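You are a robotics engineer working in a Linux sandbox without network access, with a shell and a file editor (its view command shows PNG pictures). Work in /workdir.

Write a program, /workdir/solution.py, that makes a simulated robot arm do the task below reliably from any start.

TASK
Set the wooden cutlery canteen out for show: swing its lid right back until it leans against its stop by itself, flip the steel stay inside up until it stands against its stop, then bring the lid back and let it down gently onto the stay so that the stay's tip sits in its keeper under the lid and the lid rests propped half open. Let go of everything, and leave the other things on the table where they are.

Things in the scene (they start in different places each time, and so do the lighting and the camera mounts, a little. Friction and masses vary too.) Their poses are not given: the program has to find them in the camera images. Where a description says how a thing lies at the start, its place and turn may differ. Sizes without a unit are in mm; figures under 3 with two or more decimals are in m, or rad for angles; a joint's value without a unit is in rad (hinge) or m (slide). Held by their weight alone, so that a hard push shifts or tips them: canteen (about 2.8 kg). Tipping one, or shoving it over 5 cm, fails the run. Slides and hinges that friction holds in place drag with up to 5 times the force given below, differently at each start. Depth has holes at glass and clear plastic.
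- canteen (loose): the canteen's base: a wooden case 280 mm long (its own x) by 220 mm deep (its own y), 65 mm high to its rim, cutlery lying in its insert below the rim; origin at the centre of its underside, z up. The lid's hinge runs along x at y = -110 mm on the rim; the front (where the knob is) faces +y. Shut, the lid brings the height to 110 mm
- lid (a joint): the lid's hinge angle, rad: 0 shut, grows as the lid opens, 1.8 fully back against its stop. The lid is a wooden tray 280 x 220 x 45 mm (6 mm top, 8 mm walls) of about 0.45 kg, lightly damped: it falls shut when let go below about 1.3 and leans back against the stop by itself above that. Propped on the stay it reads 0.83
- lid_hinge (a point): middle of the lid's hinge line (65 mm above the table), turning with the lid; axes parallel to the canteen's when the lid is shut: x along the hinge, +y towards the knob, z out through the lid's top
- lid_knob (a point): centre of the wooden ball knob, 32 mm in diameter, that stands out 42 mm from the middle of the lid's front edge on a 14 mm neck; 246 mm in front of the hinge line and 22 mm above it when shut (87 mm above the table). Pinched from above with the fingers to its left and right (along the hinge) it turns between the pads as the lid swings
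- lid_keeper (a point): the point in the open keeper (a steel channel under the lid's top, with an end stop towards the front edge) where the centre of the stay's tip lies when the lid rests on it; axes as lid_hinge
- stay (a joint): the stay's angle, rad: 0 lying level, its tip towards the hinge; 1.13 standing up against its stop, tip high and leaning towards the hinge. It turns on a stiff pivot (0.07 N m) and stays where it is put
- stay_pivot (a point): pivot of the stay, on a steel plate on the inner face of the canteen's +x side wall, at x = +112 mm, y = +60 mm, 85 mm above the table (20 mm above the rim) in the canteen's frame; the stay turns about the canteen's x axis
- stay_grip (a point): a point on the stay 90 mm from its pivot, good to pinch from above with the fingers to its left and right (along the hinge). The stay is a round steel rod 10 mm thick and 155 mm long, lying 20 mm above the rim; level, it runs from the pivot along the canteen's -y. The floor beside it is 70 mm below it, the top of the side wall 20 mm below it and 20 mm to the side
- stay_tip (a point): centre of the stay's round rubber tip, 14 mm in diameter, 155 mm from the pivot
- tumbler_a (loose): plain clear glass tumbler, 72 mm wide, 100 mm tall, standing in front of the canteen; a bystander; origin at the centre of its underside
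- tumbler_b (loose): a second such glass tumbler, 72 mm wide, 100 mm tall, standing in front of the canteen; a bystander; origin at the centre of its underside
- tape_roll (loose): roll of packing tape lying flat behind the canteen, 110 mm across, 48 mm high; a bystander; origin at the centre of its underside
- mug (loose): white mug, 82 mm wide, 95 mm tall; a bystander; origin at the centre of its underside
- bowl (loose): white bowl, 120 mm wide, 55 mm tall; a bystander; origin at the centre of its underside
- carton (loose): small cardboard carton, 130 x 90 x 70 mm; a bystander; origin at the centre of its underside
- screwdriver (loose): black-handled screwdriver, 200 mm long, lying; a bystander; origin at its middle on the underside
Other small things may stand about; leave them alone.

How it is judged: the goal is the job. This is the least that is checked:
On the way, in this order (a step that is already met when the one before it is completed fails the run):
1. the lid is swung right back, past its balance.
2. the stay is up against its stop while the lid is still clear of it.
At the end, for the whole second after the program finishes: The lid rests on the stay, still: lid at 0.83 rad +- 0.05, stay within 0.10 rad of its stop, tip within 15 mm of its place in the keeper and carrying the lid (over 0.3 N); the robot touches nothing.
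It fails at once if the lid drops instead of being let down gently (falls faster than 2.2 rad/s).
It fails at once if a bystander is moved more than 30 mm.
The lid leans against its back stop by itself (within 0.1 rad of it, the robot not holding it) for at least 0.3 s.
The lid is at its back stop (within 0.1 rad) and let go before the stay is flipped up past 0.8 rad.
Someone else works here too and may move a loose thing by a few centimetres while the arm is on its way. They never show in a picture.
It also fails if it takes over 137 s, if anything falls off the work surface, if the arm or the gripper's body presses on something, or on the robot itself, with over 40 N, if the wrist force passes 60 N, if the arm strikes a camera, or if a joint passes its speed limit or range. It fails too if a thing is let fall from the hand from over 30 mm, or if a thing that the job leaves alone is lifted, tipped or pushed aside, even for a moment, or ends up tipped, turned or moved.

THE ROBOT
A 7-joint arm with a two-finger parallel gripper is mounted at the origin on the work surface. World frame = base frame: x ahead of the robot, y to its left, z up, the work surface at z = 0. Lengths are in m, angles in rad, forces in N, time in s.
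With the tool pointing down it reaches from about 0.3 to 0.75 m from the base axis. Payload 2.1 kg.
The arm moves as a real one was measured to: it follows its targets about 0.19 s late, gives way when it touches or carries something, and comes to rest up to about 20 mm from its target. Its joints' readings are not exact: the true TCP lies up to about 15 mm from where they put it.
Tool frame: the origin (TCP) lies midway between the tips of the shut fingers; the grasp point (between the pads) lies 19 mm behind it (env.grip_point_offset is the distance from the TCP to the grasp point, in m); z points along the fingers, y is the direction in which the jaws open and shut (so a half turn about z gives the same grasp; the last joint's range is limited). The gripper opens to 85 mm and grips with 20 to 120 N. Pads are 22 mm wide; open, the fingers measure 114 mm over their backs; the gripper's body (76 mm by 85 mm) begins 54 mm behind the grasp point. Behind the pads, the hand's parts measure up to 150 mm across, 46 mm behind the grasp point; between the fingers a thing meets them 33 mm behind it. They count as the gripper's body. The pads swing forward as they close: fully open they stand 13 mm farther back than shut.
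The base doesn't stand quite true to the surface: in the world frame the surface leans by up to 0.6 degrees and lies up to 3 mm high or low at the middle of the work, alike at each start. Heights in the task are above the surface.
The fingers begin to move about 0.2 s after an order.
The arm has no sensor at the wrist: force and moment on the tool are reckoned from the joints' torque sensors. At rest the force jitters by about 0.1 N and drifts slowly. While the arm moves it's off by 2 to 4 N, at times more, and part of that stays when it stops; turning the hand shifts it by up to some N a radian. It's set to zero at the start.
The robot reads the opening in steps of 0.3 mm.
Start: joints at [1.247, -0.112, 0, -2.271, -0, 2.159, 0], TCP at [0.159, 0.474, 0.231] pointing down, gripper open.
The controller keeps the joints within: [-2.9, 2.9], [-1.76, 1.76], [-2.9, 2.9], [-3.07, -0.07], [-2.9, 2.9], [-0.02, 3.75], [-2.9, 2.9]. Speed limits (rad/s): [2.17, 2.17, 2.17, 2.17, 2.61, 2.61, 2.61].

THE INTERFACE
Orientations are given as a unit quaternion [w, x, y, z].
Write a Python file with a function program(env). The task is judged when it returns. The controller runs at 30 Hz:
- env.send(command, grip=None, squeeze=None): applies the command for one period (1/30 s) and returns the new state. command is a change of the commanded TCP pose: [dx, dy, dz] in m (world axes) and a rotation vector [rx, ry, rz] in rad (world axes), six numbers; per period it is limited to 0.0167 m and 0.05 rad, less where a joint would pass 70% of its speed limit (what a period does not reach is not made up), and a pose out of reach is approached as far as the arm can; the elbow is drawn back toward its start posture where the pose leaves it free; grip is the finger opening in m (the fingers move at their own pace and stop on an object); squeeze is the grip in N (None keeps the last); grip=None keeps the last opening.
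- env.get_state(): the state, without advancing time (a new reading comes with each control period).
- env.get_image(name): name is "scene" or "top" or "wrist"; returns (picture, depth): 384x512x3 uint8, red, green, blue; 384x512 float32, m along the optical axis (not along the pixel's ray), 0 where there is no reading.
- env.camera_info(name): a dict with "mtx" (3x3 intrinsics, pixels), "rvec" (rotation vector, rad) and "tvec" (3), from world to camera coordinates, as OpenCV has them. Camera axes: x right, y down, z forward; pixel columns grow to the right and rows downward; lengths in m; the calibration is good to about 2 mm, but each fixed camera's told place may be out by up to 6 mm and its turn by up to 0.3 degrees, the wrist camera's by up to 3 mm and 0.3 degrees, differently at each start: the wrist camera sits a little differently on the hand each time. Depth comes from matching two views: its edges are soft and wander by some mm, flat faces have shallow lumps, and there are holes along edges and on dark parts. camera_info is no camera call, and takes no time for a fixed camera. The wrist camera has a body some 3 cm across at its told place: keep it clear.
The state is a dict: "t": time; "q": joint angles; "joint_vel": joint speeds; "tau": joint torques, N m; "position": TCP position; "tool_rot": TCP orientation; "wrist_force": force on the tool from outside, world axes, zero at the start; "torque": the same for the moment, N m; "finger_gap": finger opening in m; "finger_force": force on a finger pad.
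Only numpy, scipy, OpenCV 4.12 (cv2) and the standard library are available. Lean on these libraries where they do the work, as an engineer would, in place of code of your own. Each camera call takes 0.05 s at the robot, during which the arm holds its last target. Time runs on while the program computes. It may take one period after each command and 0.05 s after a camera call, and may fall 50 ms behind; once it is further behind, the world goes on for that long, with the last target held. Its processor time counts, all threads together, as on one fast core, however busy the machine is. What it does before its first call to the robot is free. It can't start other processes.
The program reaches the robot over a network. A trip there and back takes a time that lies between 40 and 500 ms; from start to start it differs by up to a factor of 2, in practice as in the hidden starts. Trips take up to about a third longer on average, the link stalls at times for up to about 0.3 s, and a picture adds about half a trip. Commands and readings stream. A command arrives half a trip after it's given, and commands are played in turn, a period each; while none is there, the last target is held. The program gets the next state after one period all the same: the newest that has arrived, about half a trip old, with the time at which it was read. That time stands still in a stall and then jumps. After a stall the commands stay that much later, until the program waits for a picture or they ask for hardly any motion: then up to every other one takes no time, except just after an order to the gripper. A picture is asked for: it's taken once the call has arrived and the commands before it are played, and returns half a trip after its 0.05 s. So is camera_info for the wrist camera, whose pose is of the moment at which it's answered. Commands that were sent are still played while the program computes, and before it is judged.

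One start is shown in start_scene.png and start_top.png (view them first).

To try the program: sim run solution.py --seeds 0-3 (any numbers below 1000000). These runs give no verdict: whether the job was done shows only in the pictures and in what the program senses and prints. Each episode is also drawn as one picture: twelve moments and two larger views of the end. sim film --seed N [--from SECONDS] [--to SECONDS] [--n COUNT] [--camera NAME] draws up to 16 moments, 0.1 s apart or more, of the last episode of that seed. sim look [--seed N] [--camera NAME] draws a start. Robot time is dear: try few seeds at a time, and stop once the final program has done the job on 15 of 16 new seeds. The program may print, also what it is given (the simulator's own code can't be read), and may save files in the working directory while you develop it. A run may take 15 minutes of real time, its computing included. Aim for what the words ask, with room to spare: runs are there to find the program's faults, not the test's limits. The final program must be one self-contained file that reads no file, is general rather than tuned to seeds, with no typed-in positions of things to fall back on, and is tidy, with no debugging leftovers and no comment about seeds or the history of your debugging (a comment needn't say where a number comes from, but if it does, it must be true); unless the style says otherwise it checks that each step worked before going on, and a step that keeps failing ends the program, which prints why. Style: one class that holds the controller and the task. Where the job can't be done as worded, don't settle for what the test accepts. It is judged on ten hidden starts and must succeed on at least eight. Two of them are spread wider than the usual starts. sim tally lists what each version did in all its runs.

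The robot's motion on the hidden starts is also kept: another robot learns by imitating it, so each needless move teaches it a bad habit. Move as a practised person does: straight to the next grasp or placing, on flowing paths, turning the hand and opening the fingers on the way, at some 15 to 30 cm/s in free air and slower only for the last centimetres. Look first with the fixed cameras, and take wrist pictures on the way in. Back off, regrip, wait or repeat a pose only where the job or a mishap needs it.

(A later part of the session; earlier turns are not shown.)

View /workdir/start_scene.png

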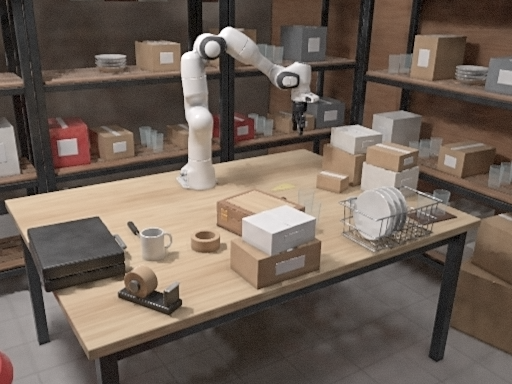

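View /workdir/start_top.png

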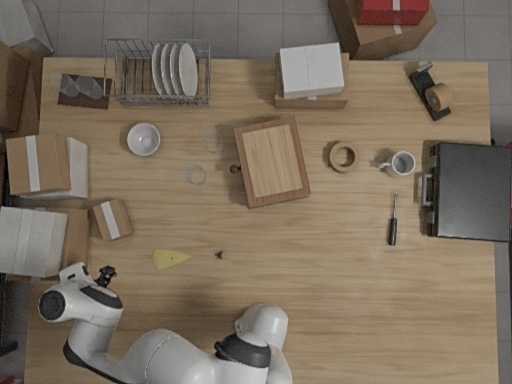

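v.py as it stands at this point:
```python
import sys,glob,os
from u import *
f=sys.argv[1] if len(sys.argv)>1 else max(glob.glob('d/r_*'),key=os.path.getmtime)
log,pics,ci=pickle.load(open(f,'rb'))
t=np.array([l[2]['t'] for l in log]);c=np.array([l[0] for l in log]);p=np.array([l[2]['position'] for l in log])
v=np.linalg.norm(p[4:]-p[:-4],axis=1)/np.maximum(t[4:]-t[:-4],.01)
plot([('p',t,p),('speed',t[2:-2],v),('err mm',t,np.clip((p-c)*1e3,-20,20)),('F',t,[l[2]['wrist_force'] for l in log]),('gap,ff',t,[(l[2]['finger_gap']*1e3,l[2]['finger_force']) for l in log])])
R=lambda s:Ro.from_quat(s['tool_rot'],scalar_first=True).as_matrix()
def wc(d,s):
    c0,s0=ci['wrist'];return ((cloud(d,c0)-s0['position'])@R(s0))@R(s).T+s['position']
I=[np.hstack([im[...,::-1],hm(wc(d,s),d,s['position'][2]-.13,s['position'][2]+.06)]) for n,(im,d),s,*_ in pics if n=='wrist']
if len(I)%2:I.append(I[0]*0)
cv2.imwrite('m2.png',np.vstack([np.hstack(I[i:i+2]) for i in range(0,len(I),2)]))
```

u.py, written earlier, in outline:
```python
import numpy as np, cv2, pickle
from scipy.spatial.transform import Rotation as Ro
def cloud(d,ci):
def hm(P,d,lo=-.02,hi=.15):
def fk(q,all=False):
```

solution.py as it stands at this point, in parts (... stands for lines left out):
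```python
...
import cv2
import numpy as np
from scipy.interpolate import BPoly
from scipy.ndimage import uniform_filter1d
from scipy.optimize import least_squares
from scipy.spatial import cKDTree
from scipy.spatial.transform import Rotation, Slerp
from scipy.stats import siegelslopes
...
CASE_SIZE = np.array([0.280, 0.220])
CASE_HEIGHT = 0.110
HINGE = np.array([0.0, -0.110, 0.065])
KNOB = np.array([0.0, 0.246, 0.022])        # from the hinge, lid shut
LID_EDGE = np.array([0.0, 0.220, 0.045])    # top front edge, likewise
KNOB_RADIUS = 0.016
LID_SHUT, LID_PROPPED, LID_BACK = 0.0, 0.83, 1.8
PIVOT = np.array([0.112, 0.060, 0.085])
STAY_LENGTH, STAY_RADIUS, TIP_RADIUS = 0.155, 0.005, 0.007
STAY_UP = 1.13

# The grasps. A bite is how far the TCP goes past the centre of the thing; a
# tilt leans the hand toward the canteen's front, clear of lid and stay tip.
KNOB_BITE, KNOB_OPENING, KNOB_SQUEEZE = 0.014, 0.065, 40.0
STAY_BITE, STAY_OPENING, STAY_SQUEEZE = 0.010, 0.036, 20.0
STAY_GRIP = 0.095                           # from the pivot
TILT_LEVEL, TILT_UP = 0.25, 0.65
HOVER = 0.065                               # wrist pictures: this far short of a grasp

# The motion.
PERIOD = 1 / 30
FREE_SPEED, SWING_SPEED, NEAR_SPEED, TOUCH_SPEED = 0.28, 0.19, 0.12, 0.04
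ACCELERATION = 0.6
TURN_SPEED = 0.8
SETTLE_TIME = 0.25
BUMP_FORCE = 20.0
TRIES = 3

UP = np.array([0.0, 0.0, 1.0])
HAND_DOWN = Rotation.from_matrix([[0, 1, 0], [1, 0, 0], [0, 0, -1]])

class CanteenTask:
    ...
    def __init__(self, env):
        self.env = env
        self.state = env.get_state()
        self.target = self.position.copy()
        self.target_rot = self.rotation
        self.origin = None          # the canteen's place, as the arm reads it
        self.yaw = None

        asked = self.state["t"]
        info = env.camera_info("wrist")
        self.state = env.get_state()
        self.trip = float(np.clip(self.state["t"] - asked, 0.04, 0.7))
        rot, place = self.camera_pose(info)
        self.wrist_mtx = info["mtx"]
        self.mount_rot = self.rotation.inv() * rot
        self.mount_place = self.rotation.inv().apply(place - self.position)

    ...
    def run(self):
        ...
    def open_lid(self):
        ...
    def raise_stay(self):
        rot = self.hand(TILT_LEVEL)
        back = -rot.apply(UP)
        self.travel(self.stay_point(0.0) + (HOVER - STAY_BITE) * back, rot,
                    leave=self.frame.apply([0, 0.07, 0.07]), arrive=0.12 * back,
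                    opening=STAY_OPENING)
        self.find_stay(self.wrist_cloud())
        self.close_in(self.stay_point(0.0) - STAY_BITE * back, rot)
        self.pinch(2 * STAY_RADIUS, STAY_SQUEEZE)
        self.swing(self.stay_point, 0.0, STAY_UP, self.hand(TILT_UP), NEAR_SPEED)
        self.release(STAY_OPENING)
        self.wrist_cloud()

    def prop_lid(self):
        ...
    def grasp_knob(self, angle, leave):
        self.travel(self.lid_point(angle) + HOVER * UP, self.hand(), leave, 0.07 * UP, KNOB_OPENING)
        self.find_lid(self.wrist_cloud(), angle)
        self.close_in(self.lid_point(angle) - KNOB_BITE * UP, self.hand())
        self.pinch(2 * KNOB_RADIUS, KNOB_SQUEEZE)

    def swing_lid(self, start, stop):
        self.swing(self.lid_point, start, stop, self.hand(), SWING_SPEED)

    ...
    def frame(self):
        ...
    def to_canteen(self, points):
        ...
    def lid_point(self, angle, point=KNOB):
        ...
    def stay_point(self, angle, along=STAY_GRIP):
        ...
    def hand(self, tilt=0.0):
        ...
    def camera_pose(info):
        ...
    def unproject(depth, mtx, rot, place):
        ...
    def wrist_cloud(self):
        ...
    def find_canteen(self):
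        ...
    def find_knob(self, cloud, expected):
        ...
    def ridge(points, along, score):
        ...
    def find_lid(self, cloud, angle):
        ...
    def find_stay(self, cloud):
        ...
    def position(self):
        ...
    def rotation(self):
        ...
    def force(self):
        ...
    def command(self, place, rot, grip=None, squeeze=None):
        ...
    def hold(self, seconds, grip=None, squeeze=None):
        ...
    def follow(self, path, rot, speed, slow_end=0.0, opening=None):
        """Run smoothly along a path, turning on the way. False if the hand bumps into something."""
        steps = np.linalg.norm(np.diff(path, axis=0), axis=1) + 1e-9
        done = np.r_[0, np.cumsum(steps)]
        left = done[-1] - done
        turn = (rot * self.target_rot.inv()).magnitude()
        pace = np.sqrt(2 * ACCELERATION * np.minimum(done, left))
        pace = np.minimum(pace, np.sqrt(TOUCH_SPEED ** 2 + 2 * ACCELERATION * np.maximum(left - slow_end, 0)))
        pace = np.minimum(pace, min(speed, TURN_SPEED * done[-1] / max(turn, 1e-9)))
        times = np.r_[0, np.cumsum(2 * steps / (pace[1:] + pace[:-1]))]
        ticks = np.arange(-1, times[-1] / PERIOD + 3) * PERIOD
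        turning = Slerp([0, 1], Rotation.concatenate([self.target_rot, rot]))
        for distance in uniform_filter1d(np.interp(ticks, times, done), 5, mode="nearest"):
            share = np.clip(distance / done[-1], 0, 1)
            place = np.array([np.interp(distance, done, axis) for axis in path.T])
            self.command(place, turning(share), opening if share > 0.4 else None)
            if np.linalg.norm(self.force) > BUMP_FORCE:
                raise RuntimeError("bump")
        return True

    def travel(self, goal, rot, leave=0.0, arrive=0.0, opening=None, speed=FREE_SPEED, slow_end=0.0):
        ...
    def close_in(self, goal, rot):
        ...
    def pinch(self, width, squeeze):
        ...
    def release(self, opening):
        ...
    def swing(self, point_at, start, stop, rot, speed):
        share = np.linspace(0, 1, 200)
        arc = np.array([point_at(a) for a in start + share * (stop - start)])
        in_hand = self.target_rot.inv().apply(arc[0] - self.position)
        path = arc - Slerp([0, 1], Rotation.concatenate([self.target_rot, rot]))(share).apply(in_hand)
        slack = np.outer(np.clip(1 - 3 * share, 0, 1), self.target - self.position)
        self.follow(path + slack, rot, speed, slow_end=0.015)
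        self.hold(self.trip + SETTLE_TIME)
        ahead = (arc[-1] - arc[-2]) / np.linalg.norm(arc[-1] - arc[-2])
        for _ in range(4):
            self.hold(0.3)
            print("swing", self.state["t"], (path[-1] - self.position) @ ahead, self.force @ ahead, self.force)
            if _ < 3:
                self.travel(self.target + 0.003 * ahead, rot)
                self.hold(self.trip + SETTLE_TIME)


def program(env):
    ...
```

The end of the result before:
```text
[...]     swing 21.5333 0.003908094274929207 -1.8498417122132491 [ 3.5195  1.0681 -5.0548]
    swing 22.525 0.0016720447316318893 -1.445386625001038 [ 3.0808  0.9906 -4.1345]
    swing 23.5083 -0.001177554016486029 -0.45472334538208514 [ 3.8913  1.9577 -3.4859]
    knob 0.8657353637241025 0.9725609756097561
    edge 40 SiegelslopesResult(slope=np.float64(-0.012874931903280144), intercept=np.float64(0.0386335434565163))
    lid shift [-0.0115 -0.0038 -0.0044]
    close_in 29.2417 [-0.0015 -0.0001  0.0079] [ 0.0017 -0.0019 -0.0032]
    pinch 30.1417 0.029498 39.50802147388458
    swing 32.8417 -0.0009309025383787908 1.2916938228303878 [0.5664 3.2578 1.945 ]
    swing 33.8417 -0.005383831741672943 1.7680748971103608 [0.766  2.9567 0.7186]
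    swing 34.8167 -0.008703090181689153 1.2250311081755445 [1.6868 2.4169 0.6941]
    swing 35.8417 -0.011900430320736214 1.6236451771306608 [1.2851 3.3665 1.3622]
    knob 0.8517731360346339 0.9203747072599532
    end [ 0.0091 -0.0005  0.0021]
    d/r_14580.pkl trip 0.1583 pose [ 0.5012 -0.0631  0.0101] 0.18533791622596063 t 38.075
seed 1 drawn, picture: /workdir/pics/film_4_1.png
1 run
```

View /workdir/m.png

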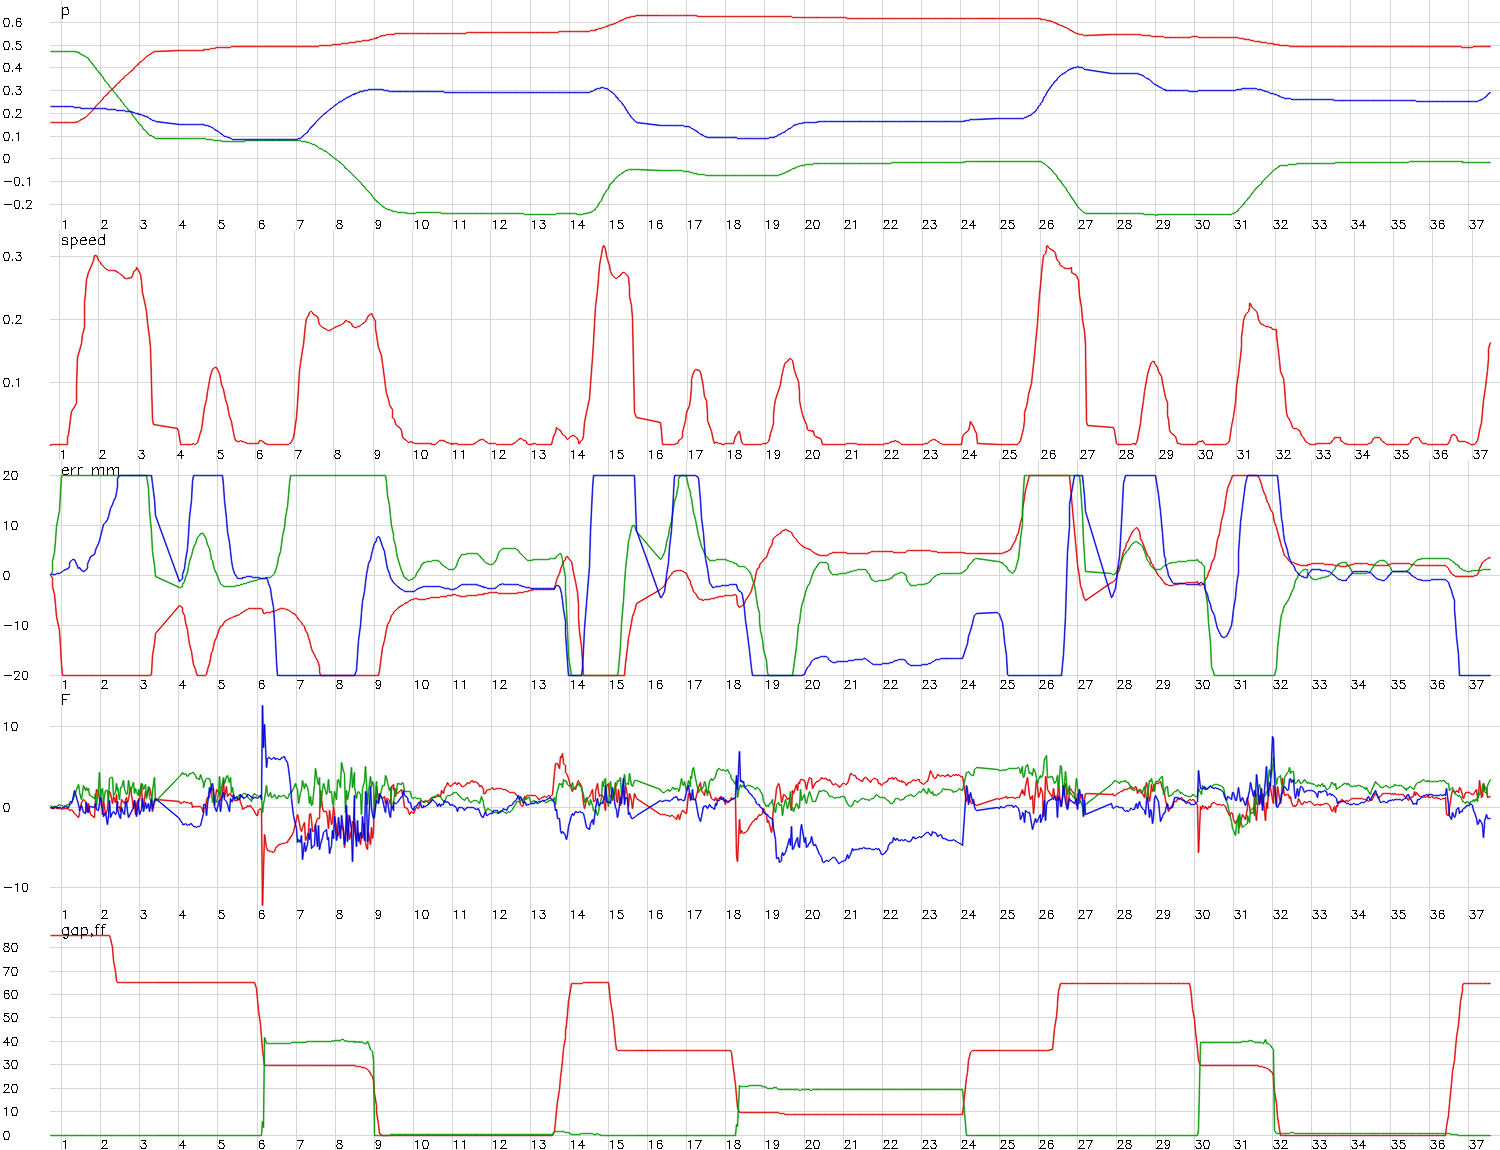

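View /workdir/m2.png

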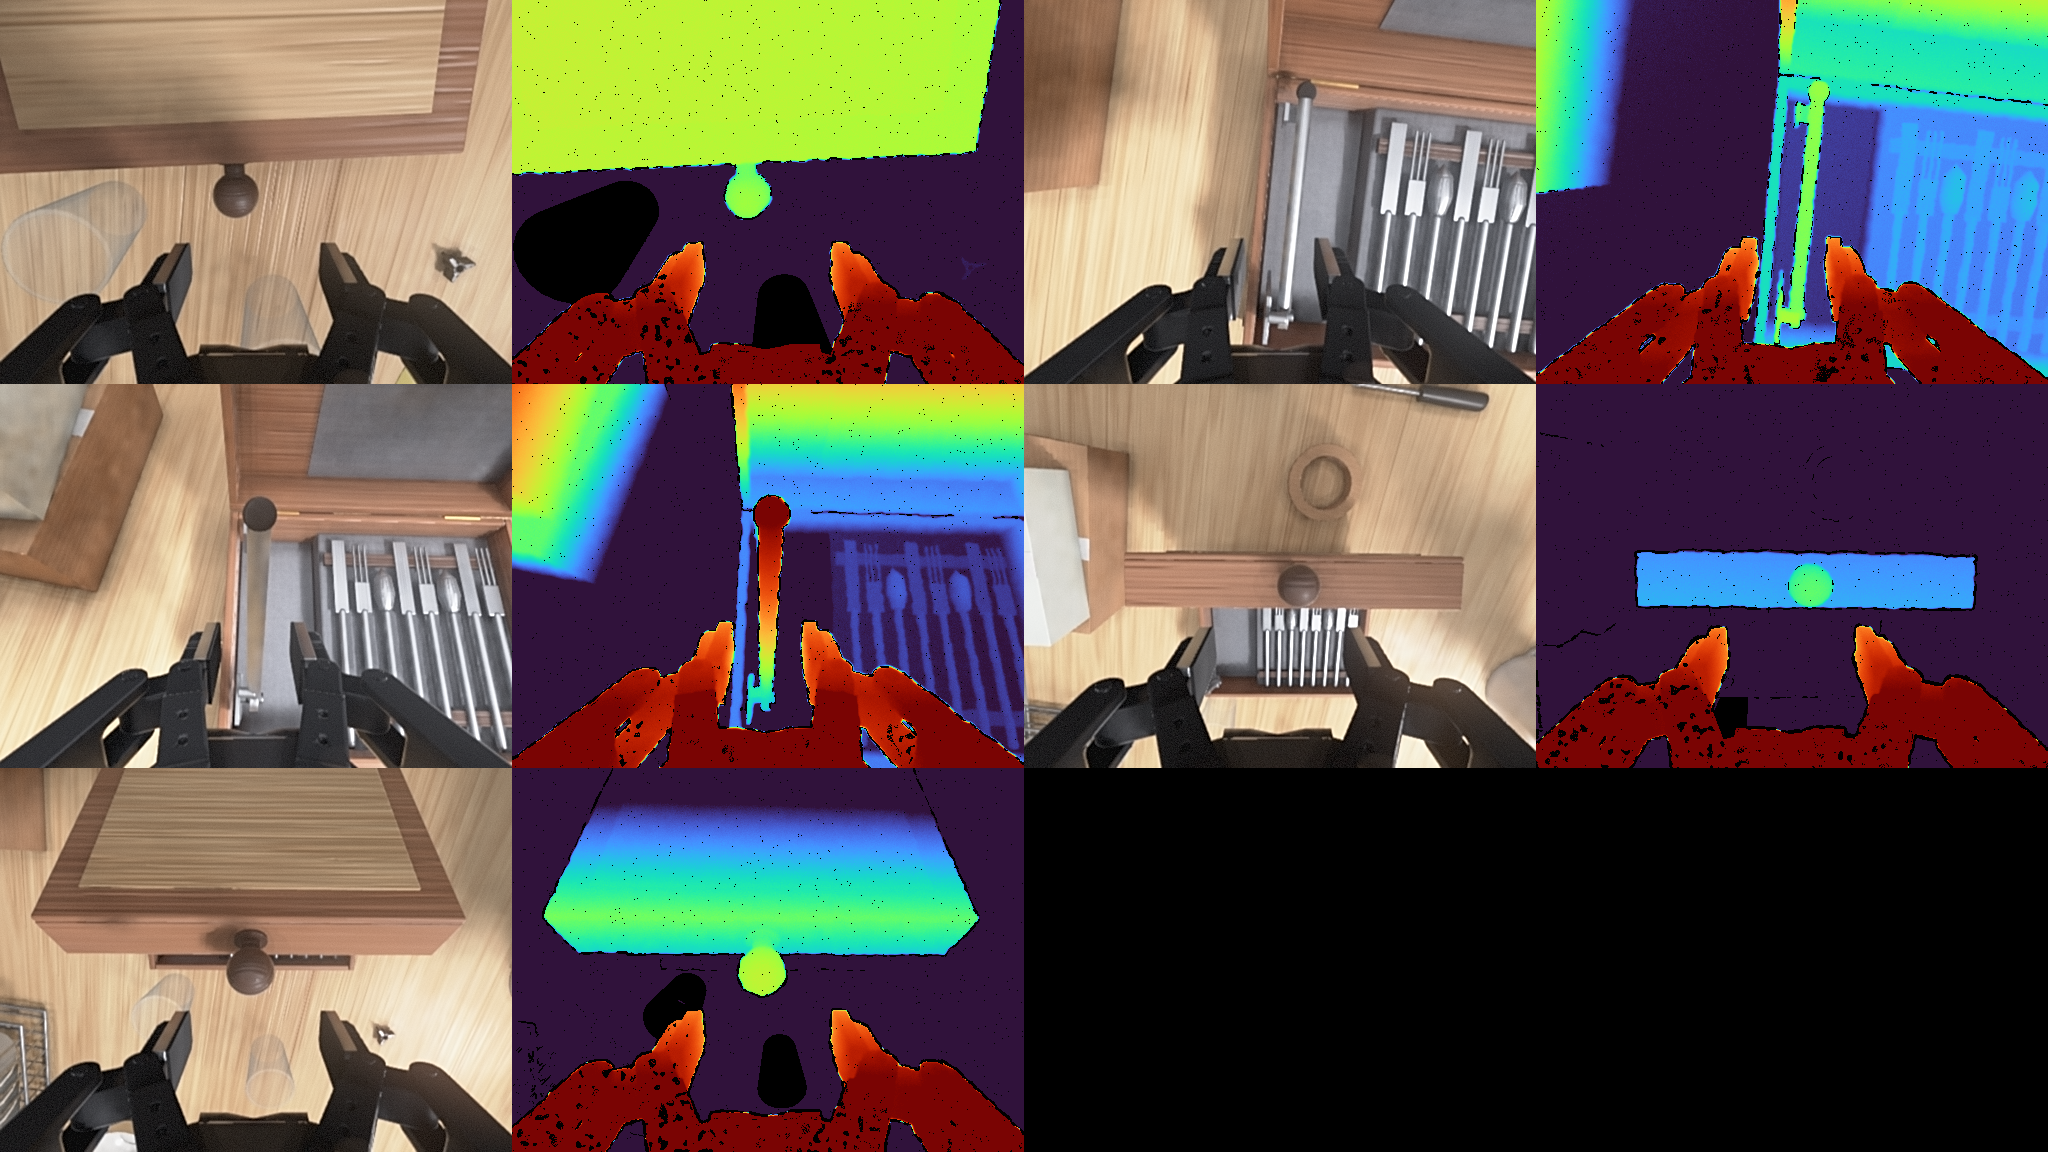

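```bash
cd /workdir; python3 - <<'E'
s=open('solution.py').read()
s=s.replace("= 0.014, 0.065, 40.0","= 0.020, 0.065, 40.0").replace("SETTLE_TIME = 0.25","SETTLE_TIME = 0.3")
s=s.replace("np.arange(-1, times[-1] / PERIOD + 3)","np.arange(-3, times[-1] / PERIOD + 6)").replace("done), 5, mode","done), 11, mode")
s=s.replace('self.state["t"] - asked, 0.04','2*(self.state["t"] - asked), 0.04')
open('solution.py','w').write(s)
s=s.replace('''        self.swing(self.lid_point, start, stop, self.hand(), SWING_SPEED)
''','''        A=np.linspace(start,stop,5 if start==0 else 3)
        off=self.position-self.lid_point(start)
        def look():
            self.hold(.4);c=self.wrist_cloud();k=self.find_knob(c,self.position+.015*UP)
            print('inhand',None if k is None else self.rotation.inv().apply(k-self.position),self.state['finger_gap'],self.force,self.frame.inv().apply(self.position-self.target))
        look()
        for a,b in zip(A,A[1:]):
            path=np.array([self.lid_point(x)+off for x in np.linspace(a,b,100)])
            path+=np.outer(np.linspace(1,0,100),self.target-path[0])
            self.follow(path,self.target_rot,SWING_SPEED);look()
        ah=path[-1]-path[-2];ah/=np.linalg.norm(ah)
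        for i in range(2):
            self.travel(self.target+.005*ah,self.target_rot);look()
''').replace("        self.find_lid(self.wrist_cloud(), angle)\n","        self.find_lid(self.wrist_cloud(), angle)\n"*2).replace("        self.find_stay(self.wrist_cloud())\n","        self.find_stay(self.wrist_cloud())\n"*2).replace("0.003 * ahead","0.006 * ahead")
open('dev.py','w').write(s+open('harness.txt').read())
E
sim run dev.py --seeds 1; python3 v.py
```

View /workdir/m2.png

```text
seed 1: ran (58.47 s, 0.28 s of it while the program computed)
  peaks (forces smoothed over 0.04 s; joint_speed as a share of its limit): {'wrist_N': 7.57, 'joint_speed': 0.34}
  printed:
    knob 0.826025305702046 0.9131578947368421
    edge 40 SiegelslopesResult(slope=np.float64(0.03359692205423995), intercept=np.float64(0.00032240037430987154))
    lid shift [ 0.0116 -0.0162  0.0107]
    knob 0.8340854834942316 0.916010498687664
    edge 40 SiegelslopesResult(slope=np.float64(-0.0025751115119097044), intercept=np.float64(0.0002807451265204652))
    lid shift [-0.0007  0.0004 -0.0002]
    close_in 6.8333 [-0.0008  0.0007  0.0008] [ 0.0071  0.0018 -0.    ]
    pinch 7.6667 0.029841 39.518208503723145
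    knob 0.5437121394419385 0.3128469468675654
    inhand None 0.029841 [-1.9322  0.0108  7.1514] [-0.0075  0.0012 -0.0003]
    knob 0.6849604976446225 0.9037854889589906
    inhand [ 0.0003  0.0018 -0.0181] 0.029841 [ 2.0223  1.0005 -4.3917] [-0.0026  0.0043 -0.0125]
    knob 0.6519798636704823 0.9182608695652174
    inhand [ 0.0038  0.0019 -0.0175] 0.029841 [-3.3191  4.6348 -0.9664] [-0.0075  0.0093 -0.0123]
    knob 0.6582654579474254 0.945750452079566
    inhand [ 0.0076  0.0016 -0.0182] 0.029841 [-8.2604  3.4403  0.1377] [-0.0133  0.0089 -0.0045]
    knob 0.6889887996189284 0.9770723104056437
    inhand [ 0.0106  0.0016 -0.0213] 0.029841 [-4.0655 -1.5609  4.1143] [-0.0118 -0.0001  0.001 ]
    knob 0.6984030963428763 0.972318339100346
    inhand [ 0.0106  0.0015 -0.0214] 0.029841 [-4.3217 -1.7404  3.1977] [-0.0118  0.0008  0.0015]
    knob 0.700075881147596 0.9774696707105719
    inhand [ 0.0105  0.0016 -0.0214] 0.029841 [-4.3526 -0.2093  3.8173] [-0.0119  0.0012  0.0017]
    stay 23 [-0.0015  0.      0.0037]
    stay 23 [0.0001 0.     0.0001]
    close_in 28.55 [-0.0002  0.0018  0.0021] [ 0.0044 -0.0021  0.0009]
    pinch 29.3333 0.008917999999999999 14.559676051139832
    swing 31.925 0.009024404410518092 -1.9986810867640599 [ 0.3501 -0.7565 -2.9519]
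    swing 33.3833 0.004093178500225753 -1.715954103125051 [-0.0153 -1.0866 -1.7612]
    swing 34.7917 -0.0015364712399563254 -1.5239896984925394 [ 0.5151 -1.0872 -1.0958]
    swing 36.2417 -0.007219178040028608 0.18696195718108508 [ 0.4735  0.6202 -0.6511]
    knob 0.9489349181177253 0.9641873278236914
    edge 40 SiegelslopesResult(slope=np.float64(-0.001683026069265773), intercept=np.float64(0.039391782915261575))
    lid shift [-0.0022 -0.004  -0.0049]
    knob 0.9188332468528895 0.9684813753581661
    edge 40 SiegelslopesResult(slope=np.float64(-0.0018951666399500866), intercept=np.float64(0.03929799638266461))
    lid shift [ 0.0005  0.0007 -0.0006]
    close_in 43.7417 [-0.0023  0.0005  0.004 ] [ 0.002 -0.003  0.001]
    pinch 44.5917 0.029841 42.13264346122742
    knob 0.6524009870894251 0.9834862385321101
    inhand [-0.0003  0.0019 -0.0162] 0.029841 [1.8339 0.7059 0.5264] [-0.0013  0.0039 -0.0011]
    knob 0.6558423852510782 0.9622641509433962
    inhand [-0.0041  0.0017 -0.0174] 0.029841 [ 1.7068 -0.7824  2.7369] [-0.0016 -0.0019  0.0005]
    knob 0.6903642723790802 0.9046242774566474
    inhand [-0.0069  0.0017 -0.0206] 0.029841 [-2.3985  2.7055  5.0383] [-0.0046  0.0027  0.0009]
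    knob 0.6804320661983383 0.9223880597014925
    inhand [-0.007   0.0018 -0.0207] 0.029841 [-1.158   3.2498  3.755 ] [-0.0047  0.0029  0.0009]
    knob 0.6760516725115945 0.9111111111111111
    inhand [-0.007   0.0018 -0.0208] 0.029841 [-2.6999  1.0599  5.6479] [-0.0046 -0.0006  0.0036]
    knob 0.8646047372445244 0.9104477611940298
    end [-0.0027  0.0007  0.0024]
    d/r_14580.pkl trip 0.3166 pose [ 0.5172 -0.0595  0.0088] 0.19198360756092409 t 56.9167
seed 1 drawn, picture: /workdir/pics/film_5_1.png
1 run
```

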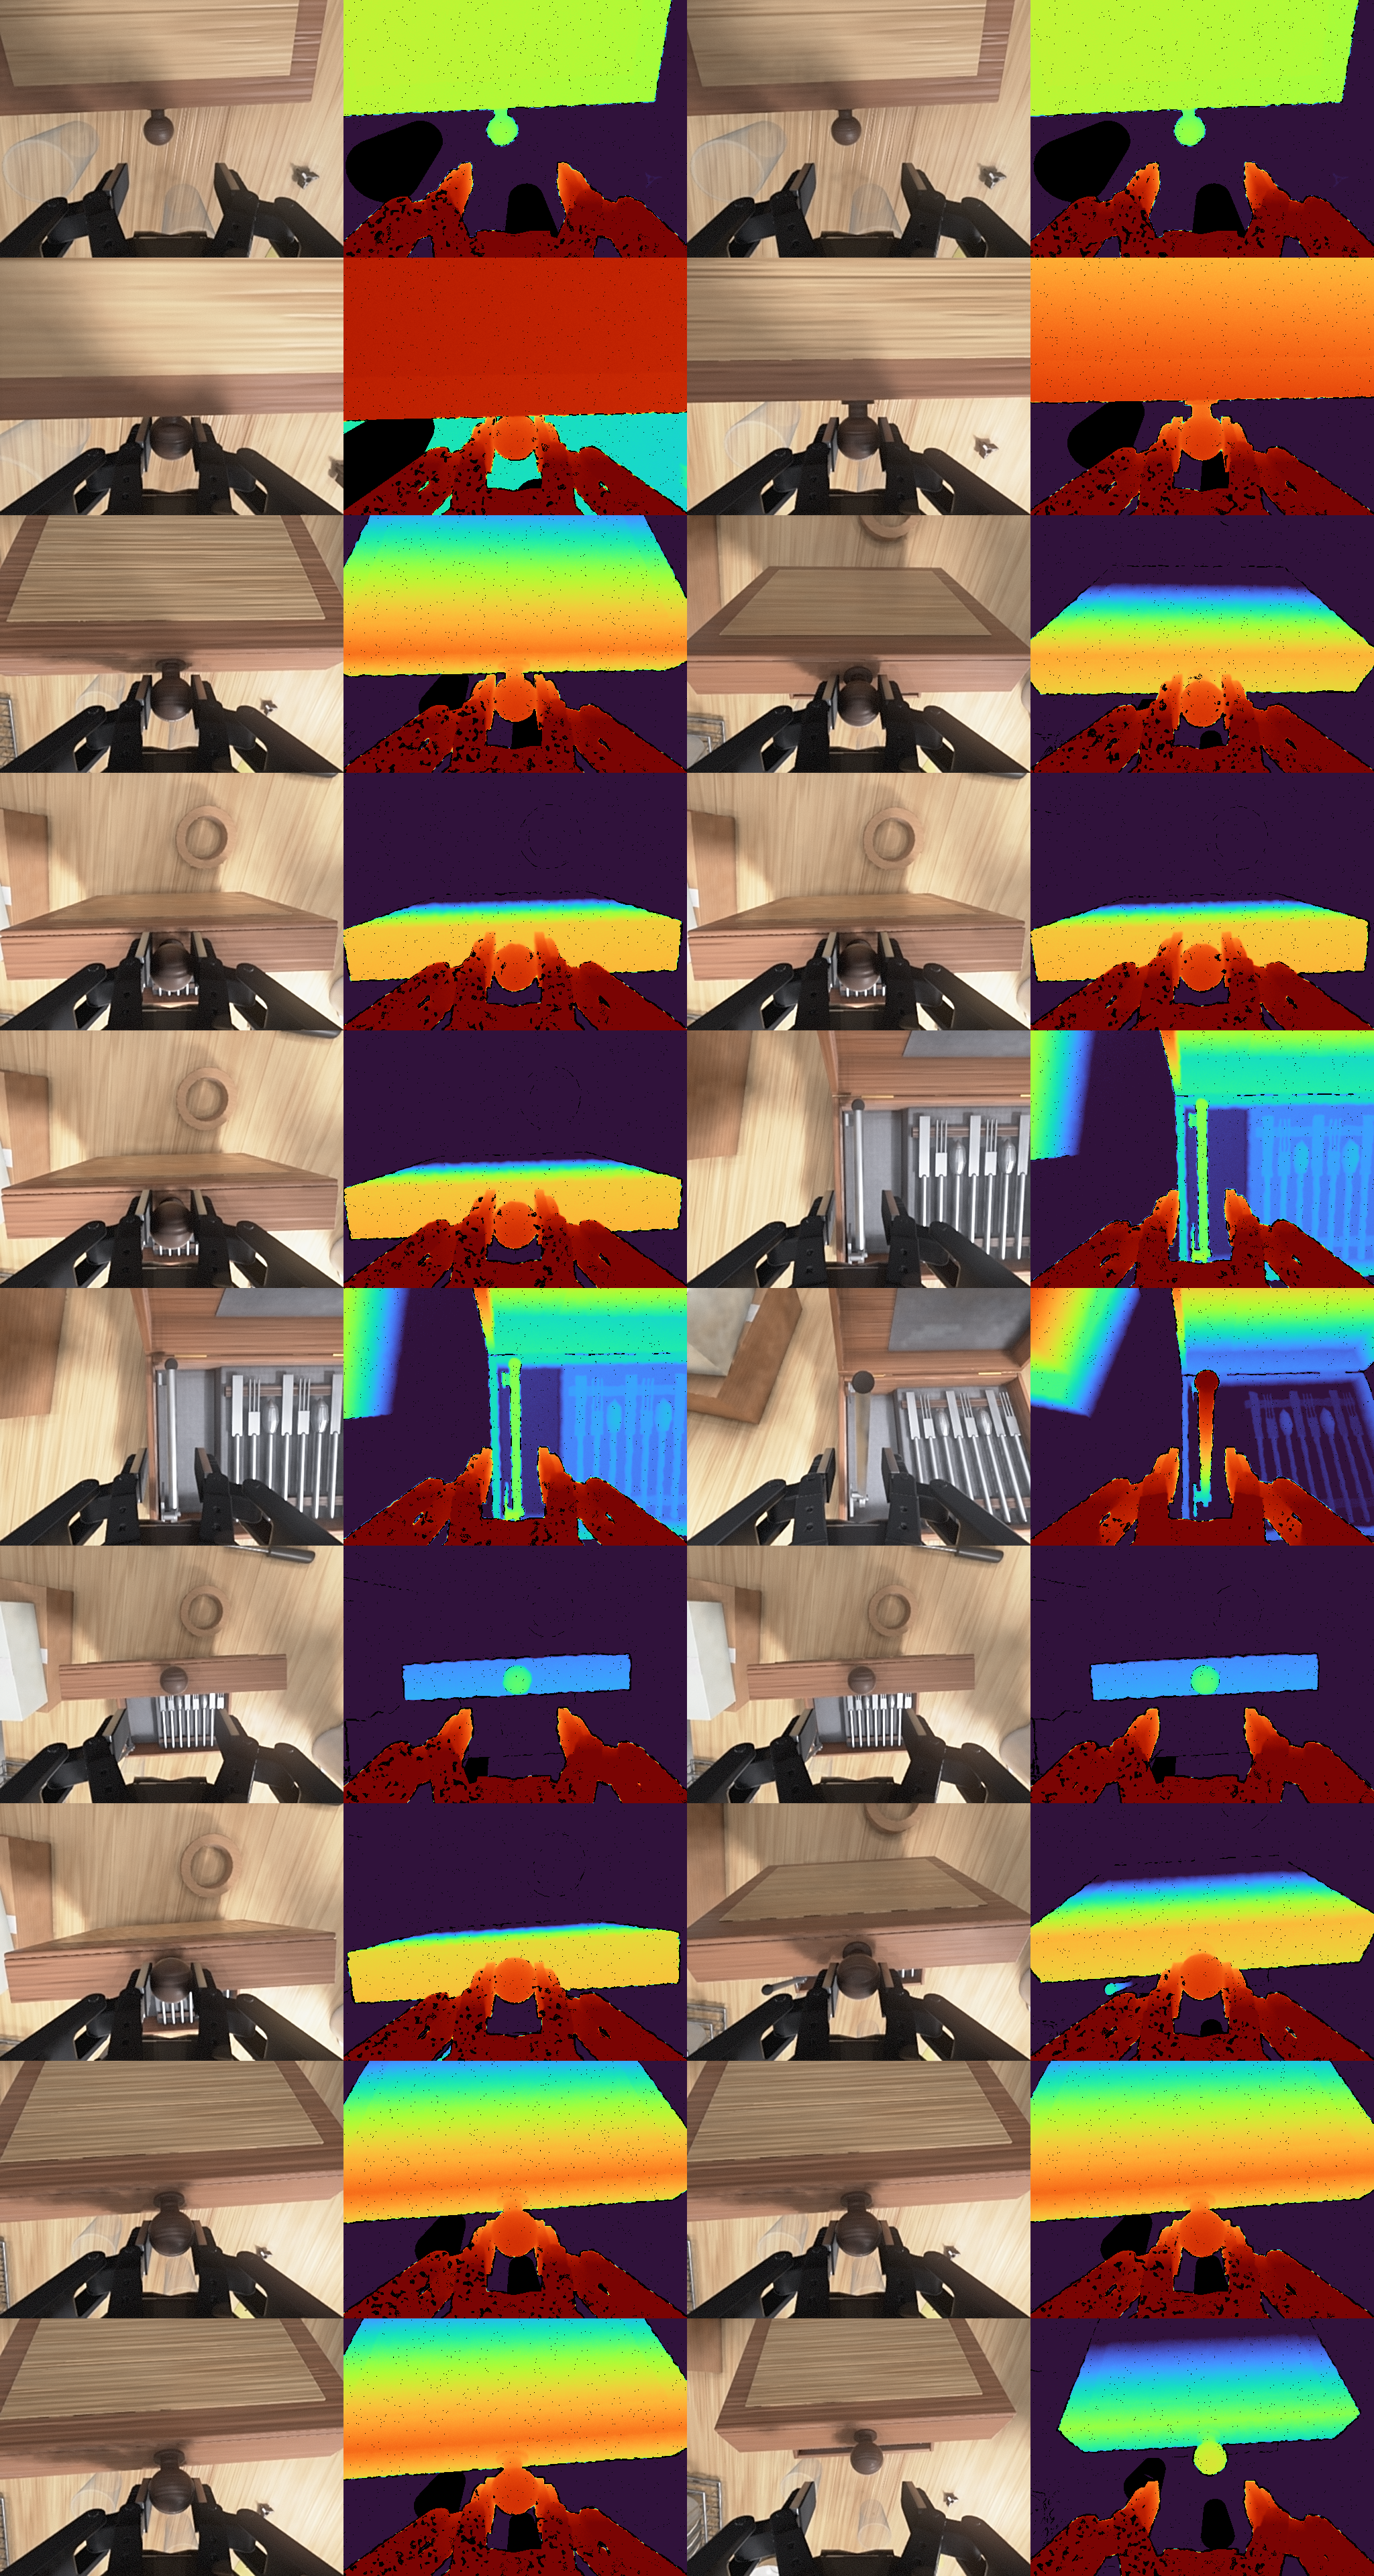

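```bash
cd /workdir; cat > rp.py <<'E'
from u import *
import solution as S
def load(f):
    log,pics,ci=pickle.load(open(f,'rb'))
    class E:
        def get_state(s):return s.s
        def camera_info(s,n):return ci[n][0]
        def get_image(s,n):return s.im
        def send(s,*a,**k):return s.s
    e=E();e.s=ci['wrist'][1];return log,pics,e,S.CanteenTask(e)
E
cat > a.py <<'E'
from rp import *
S.print=lambda *a:None
log,pics,e,k=load('d/r_14580.pkl')
k.origin,k.yaw=pics[3][3:5]
for i,(n,im,s,o,y) in enumerate(pics):
    if n!='wrist':continue
    e.s=s;e.im=im;c=k.wrist_cloud()
    kn=k.find_knob(c,k.position-[0,0,.02])
    print(i,s['t'],'tcp',k.to_canteen(k.position),'rot',(k.frame.inv()*k.rotation*S.HAND_DOWN.inv()).as_rotvec(),end=' ')
    if kn is not None:
        v=k.to_canteen(kn)-S.HINGE;print('knob x %.4f r %.4f ang %.3f'%(v[0],np.hypot(*v[1:]),np.arctan2(v[2],v[1])-.0892),end='')
    print()
    if i in(10,11,12):
        P=k.to_canteen(c.reshape(-1,3))-S.PIVOT;a=0 if i<12 else 1.13
        al=-P[:,1]*np.cos(a)+P[:,2]*np.sin(a);up=P[:,1]*np.sin(a)+P[:,2]*np.cos(a)
        for r in np.arange(-.01,.175,.01):
            m=(abs(P[:,0])<.009)&(abs(al-r)<.002)&(abs(up)<.015)
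            if m.any():print('    %.3f n %d x %.4f up %.4f'%(r,m.sum(),np.median(P[m,0]),np.percentile(up[m],90)))
        m=(abs(P[:,0])<.009)&(abs(up-.005)<.009)&(al<.172);print(al[m].max())
    if i in (1,10,13):
        T=k.unproject(im[1],k.wrist_mtx,k.mount_rot,k.mount_place).reshape(-1,3);g=s['finger_gap']/2
        for sg in(1,-1):
            Q=T[(abs(T[:,1]*sg-g-.004)<.003)&(abs(T[:,0])<.02)&(T[:,2]<0.005)&(T[:,2]>-.04)]
            print('   pad',np.percentile(Q[:,0],[5,25,50]),np.percentile(Q[:,2],[90,97]))
E
python3 a.py
```

View /workdir/m.png

```text
1 4.125 tcp [-0.0134  0.1506  0.1405] rot [-0.0102  0.0173 -0.0417] knob x 0.0004 r 0.2466 ang 0.001
   pad [-0.0093 -0.0087 -0.004 ] [-0.0148 -0.0083]
   pad [-0.0095 -0.0092 -0.0089] [-0.0153 -0.0063]
2 4.9333 tcp [-0.0133  0.1506  0.1406] rot [-0.0101  0.017  -0.0415] knob x -0.0000 r 0.2470 ang -0.000
3 8.975 tcp [-0.0009  0.1384  0.0675] rot [ 0.0117  0.0212 -0.0163] 
4 11.5417 tcp [-0.0034  0.1086  0.1599] rot [ 0.0183  0.0098 -0.0202] 
5 14.1667 tcp [-0.0083  0.0373  0.2397] rot [ 0.0269  0.0208 -0.0217] knob x -0.0082 r 0.2075 ang 0.881
6 16.675 tcp [-0.0141 -0.0664  0.286 ] rot [ 0.0253  0.0148 -0.0157] knob x -0.0120 r 0.2442 ang 1.273
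7 19.175 tcp [-0.0126 -0.1851  0.2812] rot [ 0.0027  0.0131 -0.0157] 
8 20.925 tcp [-0.0126 -0.189   0.2801] rot [ 0.006   0.0113 -0.0167] 
9 22.6333 tcp [-0.0127 -0.1933  0.2788] rot [ 0.0082  0.0103 -0.017 ] 
10 26.0417 tcp [ 0.1098 -0.0182  0.1351] rot [-0.2286  0.0204  0.0011] 
    -0.010 n 6 x -0.0047 up -0.0037
    0.000 n 21 x -0.0035 up 0.0103
    0.010 n 192 x -0.0008 up 0.0139
    0.020 n 100 x -0.0022 up 0.0055
    0.030 n 68 x -0.0026 up 0.0057
    0.040 n 71 x -0.0022 up 0.0064
    0.050 n 70 x -0.0015 up 0.0064
    0.060 n 76 x -0.0022 up 0.0071
    0.070 n 69 x -0.0022 up 0.0072
    0.080 n 76 x -0.0015 up 0.0074
    0.090 n 77 x -0.0015 up 0.0082
    0.100 n 87 x -0.0015 up 0.0083
    0.110 n 80 x -0.0009 up 0.0084
    0.120 n 80 x -0.0015 up 0.0089
    0.130 n 88 x -0.0009 up 0.0092
    0.140 n 129 x 0.0011 up 0.0095
    0.150 n 122 x 0.0004 up 0.0100
    0.160 n 102 x -0.0009 up 0.0119
    0.170 n 15 x 0.0003 up -0.0089
0.1669048961153789
   pad [-0.0095 -0.009  -0.0067] [-0.0115 -0.0037]
   pad [-0.0096 -0.0092 -0.0089] [-0.0116 -0.0049]
11 26.8 tcp [ 0.1099 -0.0192  0.1353] rot [-0.2333  0.0203  0.001 ] 
    -0.010 n 1 x 0.0052 up -0.0108
    0.000 n 21 x -0.0041 up 0.0101
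    0.010 n 174 x -0.0007 up 0.0138
    0.020 n 78 x -0.0021 up 0.0055
    0.030 n 72 x -0.0025 up 0.0058
    0.040 n 73 x -0.0021 up 0.0061
    0.050 n 71 x -0.0021 up 0.0065
    0.060 n 78 x -0.0028 up 0.0067
    0.070 n 68 x -0.0018 up 0.0072
    0.080 n 69 x -0.0015 up 0.0072
    0.090 n 75 x -0.0015 up 0.0080
    0.100 n 89 x -0.0015 up 0.0081
    0.110 n 85 x -0.0015 up 0.0084
    0.120 n 82 x -0.0011 up 0.0088
    0.130 n 85 x -0.0015 up 0.0092
    0.140 n 125 x 0.0011 up 0.0093
    0.150 n 114 x 0.0005 up 0.0100
    0.160 n 101 x -0.0002 up 0.0116
    0.170 n 12 x -0.0007 up -0.0104
0.1663819684677157
12 37.7167 tcp [0.1126 0.0309 0.1698] rot [-0.6411 -0.0059  0.0146] 
    -0.010 n 12 x -0.0026 up 0.0121
    0.000 n 51 x 0.0001 up 0.0139
    0.010 n 45 x -0.0005 up 0.0119
    0.020 n 35 x -0.0011 up 0.0112
    0.030 n 48 x -0.0010 up 0.0107
    0.040 n 43 x -0.0009 up 0.0106
    0.050 n 52 x -0.0014 up 0.0101
    0.060 n 52 x -0.0009 up 0.0101
    0.070 n 55 x -0.0011 up 0.0099
    0.080 n 70 x -0.0009 up 0.0096
    0.090 n 84 x -0.0003 up 0.0099
    0.100 n 89 x -0.0011 up 0.0091
    0.110 n 85 x -0.0005 up 0.0090
    0.120 n 134 x -0.0003 up 0.0089
    0.130 n 139 x -0.0006 up 0.0086
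    0.140 n 154 x 0.0004 up 0.0082
    0.150 n 130 x -0.0005 up 0.0090
    0.160 n 254 x -0.0003 up 0.0074
0.16086212646217898
13 40.9667 tcp [-0.003  -0.1866  0.3637] rot [-0.0042  0.0107 -0.0106] knob x -0.0040 r 0.2472 ang 1.817
   pad [-0.0093 -0.0087 -0.0037] [-0.0151 -0.0098]
   pad [-0.0097 -0.0093 -0.009 ] [-0.0149 -0.0083]
14 41.8583 tcp [-0.0024 -0.1862  0.3634] rot [-0.0007  0.0088 -0.0093] knob x -0.0039 r 0.2464 ang 1.815
15 45.9083 tcp [-0.0042 -0.1879  0.2816] rot [ 0.0258  0.0147 -0.0127] knob x -0.0022 r 0.2455 ang 1.808
16 48.4333 tcp [-0.0055 -0.0717  0.291 ] rot [0.021  0.0227 0.0006] knob x -0.0034 r 0.2455 ang 1.344
17 50.9167 tcp [-0.008   0.0417  0.2443] rot [0.009  0.0363 0.005 ] 
18 52.725 tcp [-0.0081  0.0459  0.2413] rot [0.011  0.0356 0.0059] 
19 54.4917 tcp [-0.0081  0.0464  0.2409] rot [0.0121 0.0332 0.0042] 
20 56.9167 tcp [-0.0003  0.0467  0.2974] rot [ 0.0042 -0.0041  0.0038] knob x -0.0058 r 0.2459 ang 0.840
```

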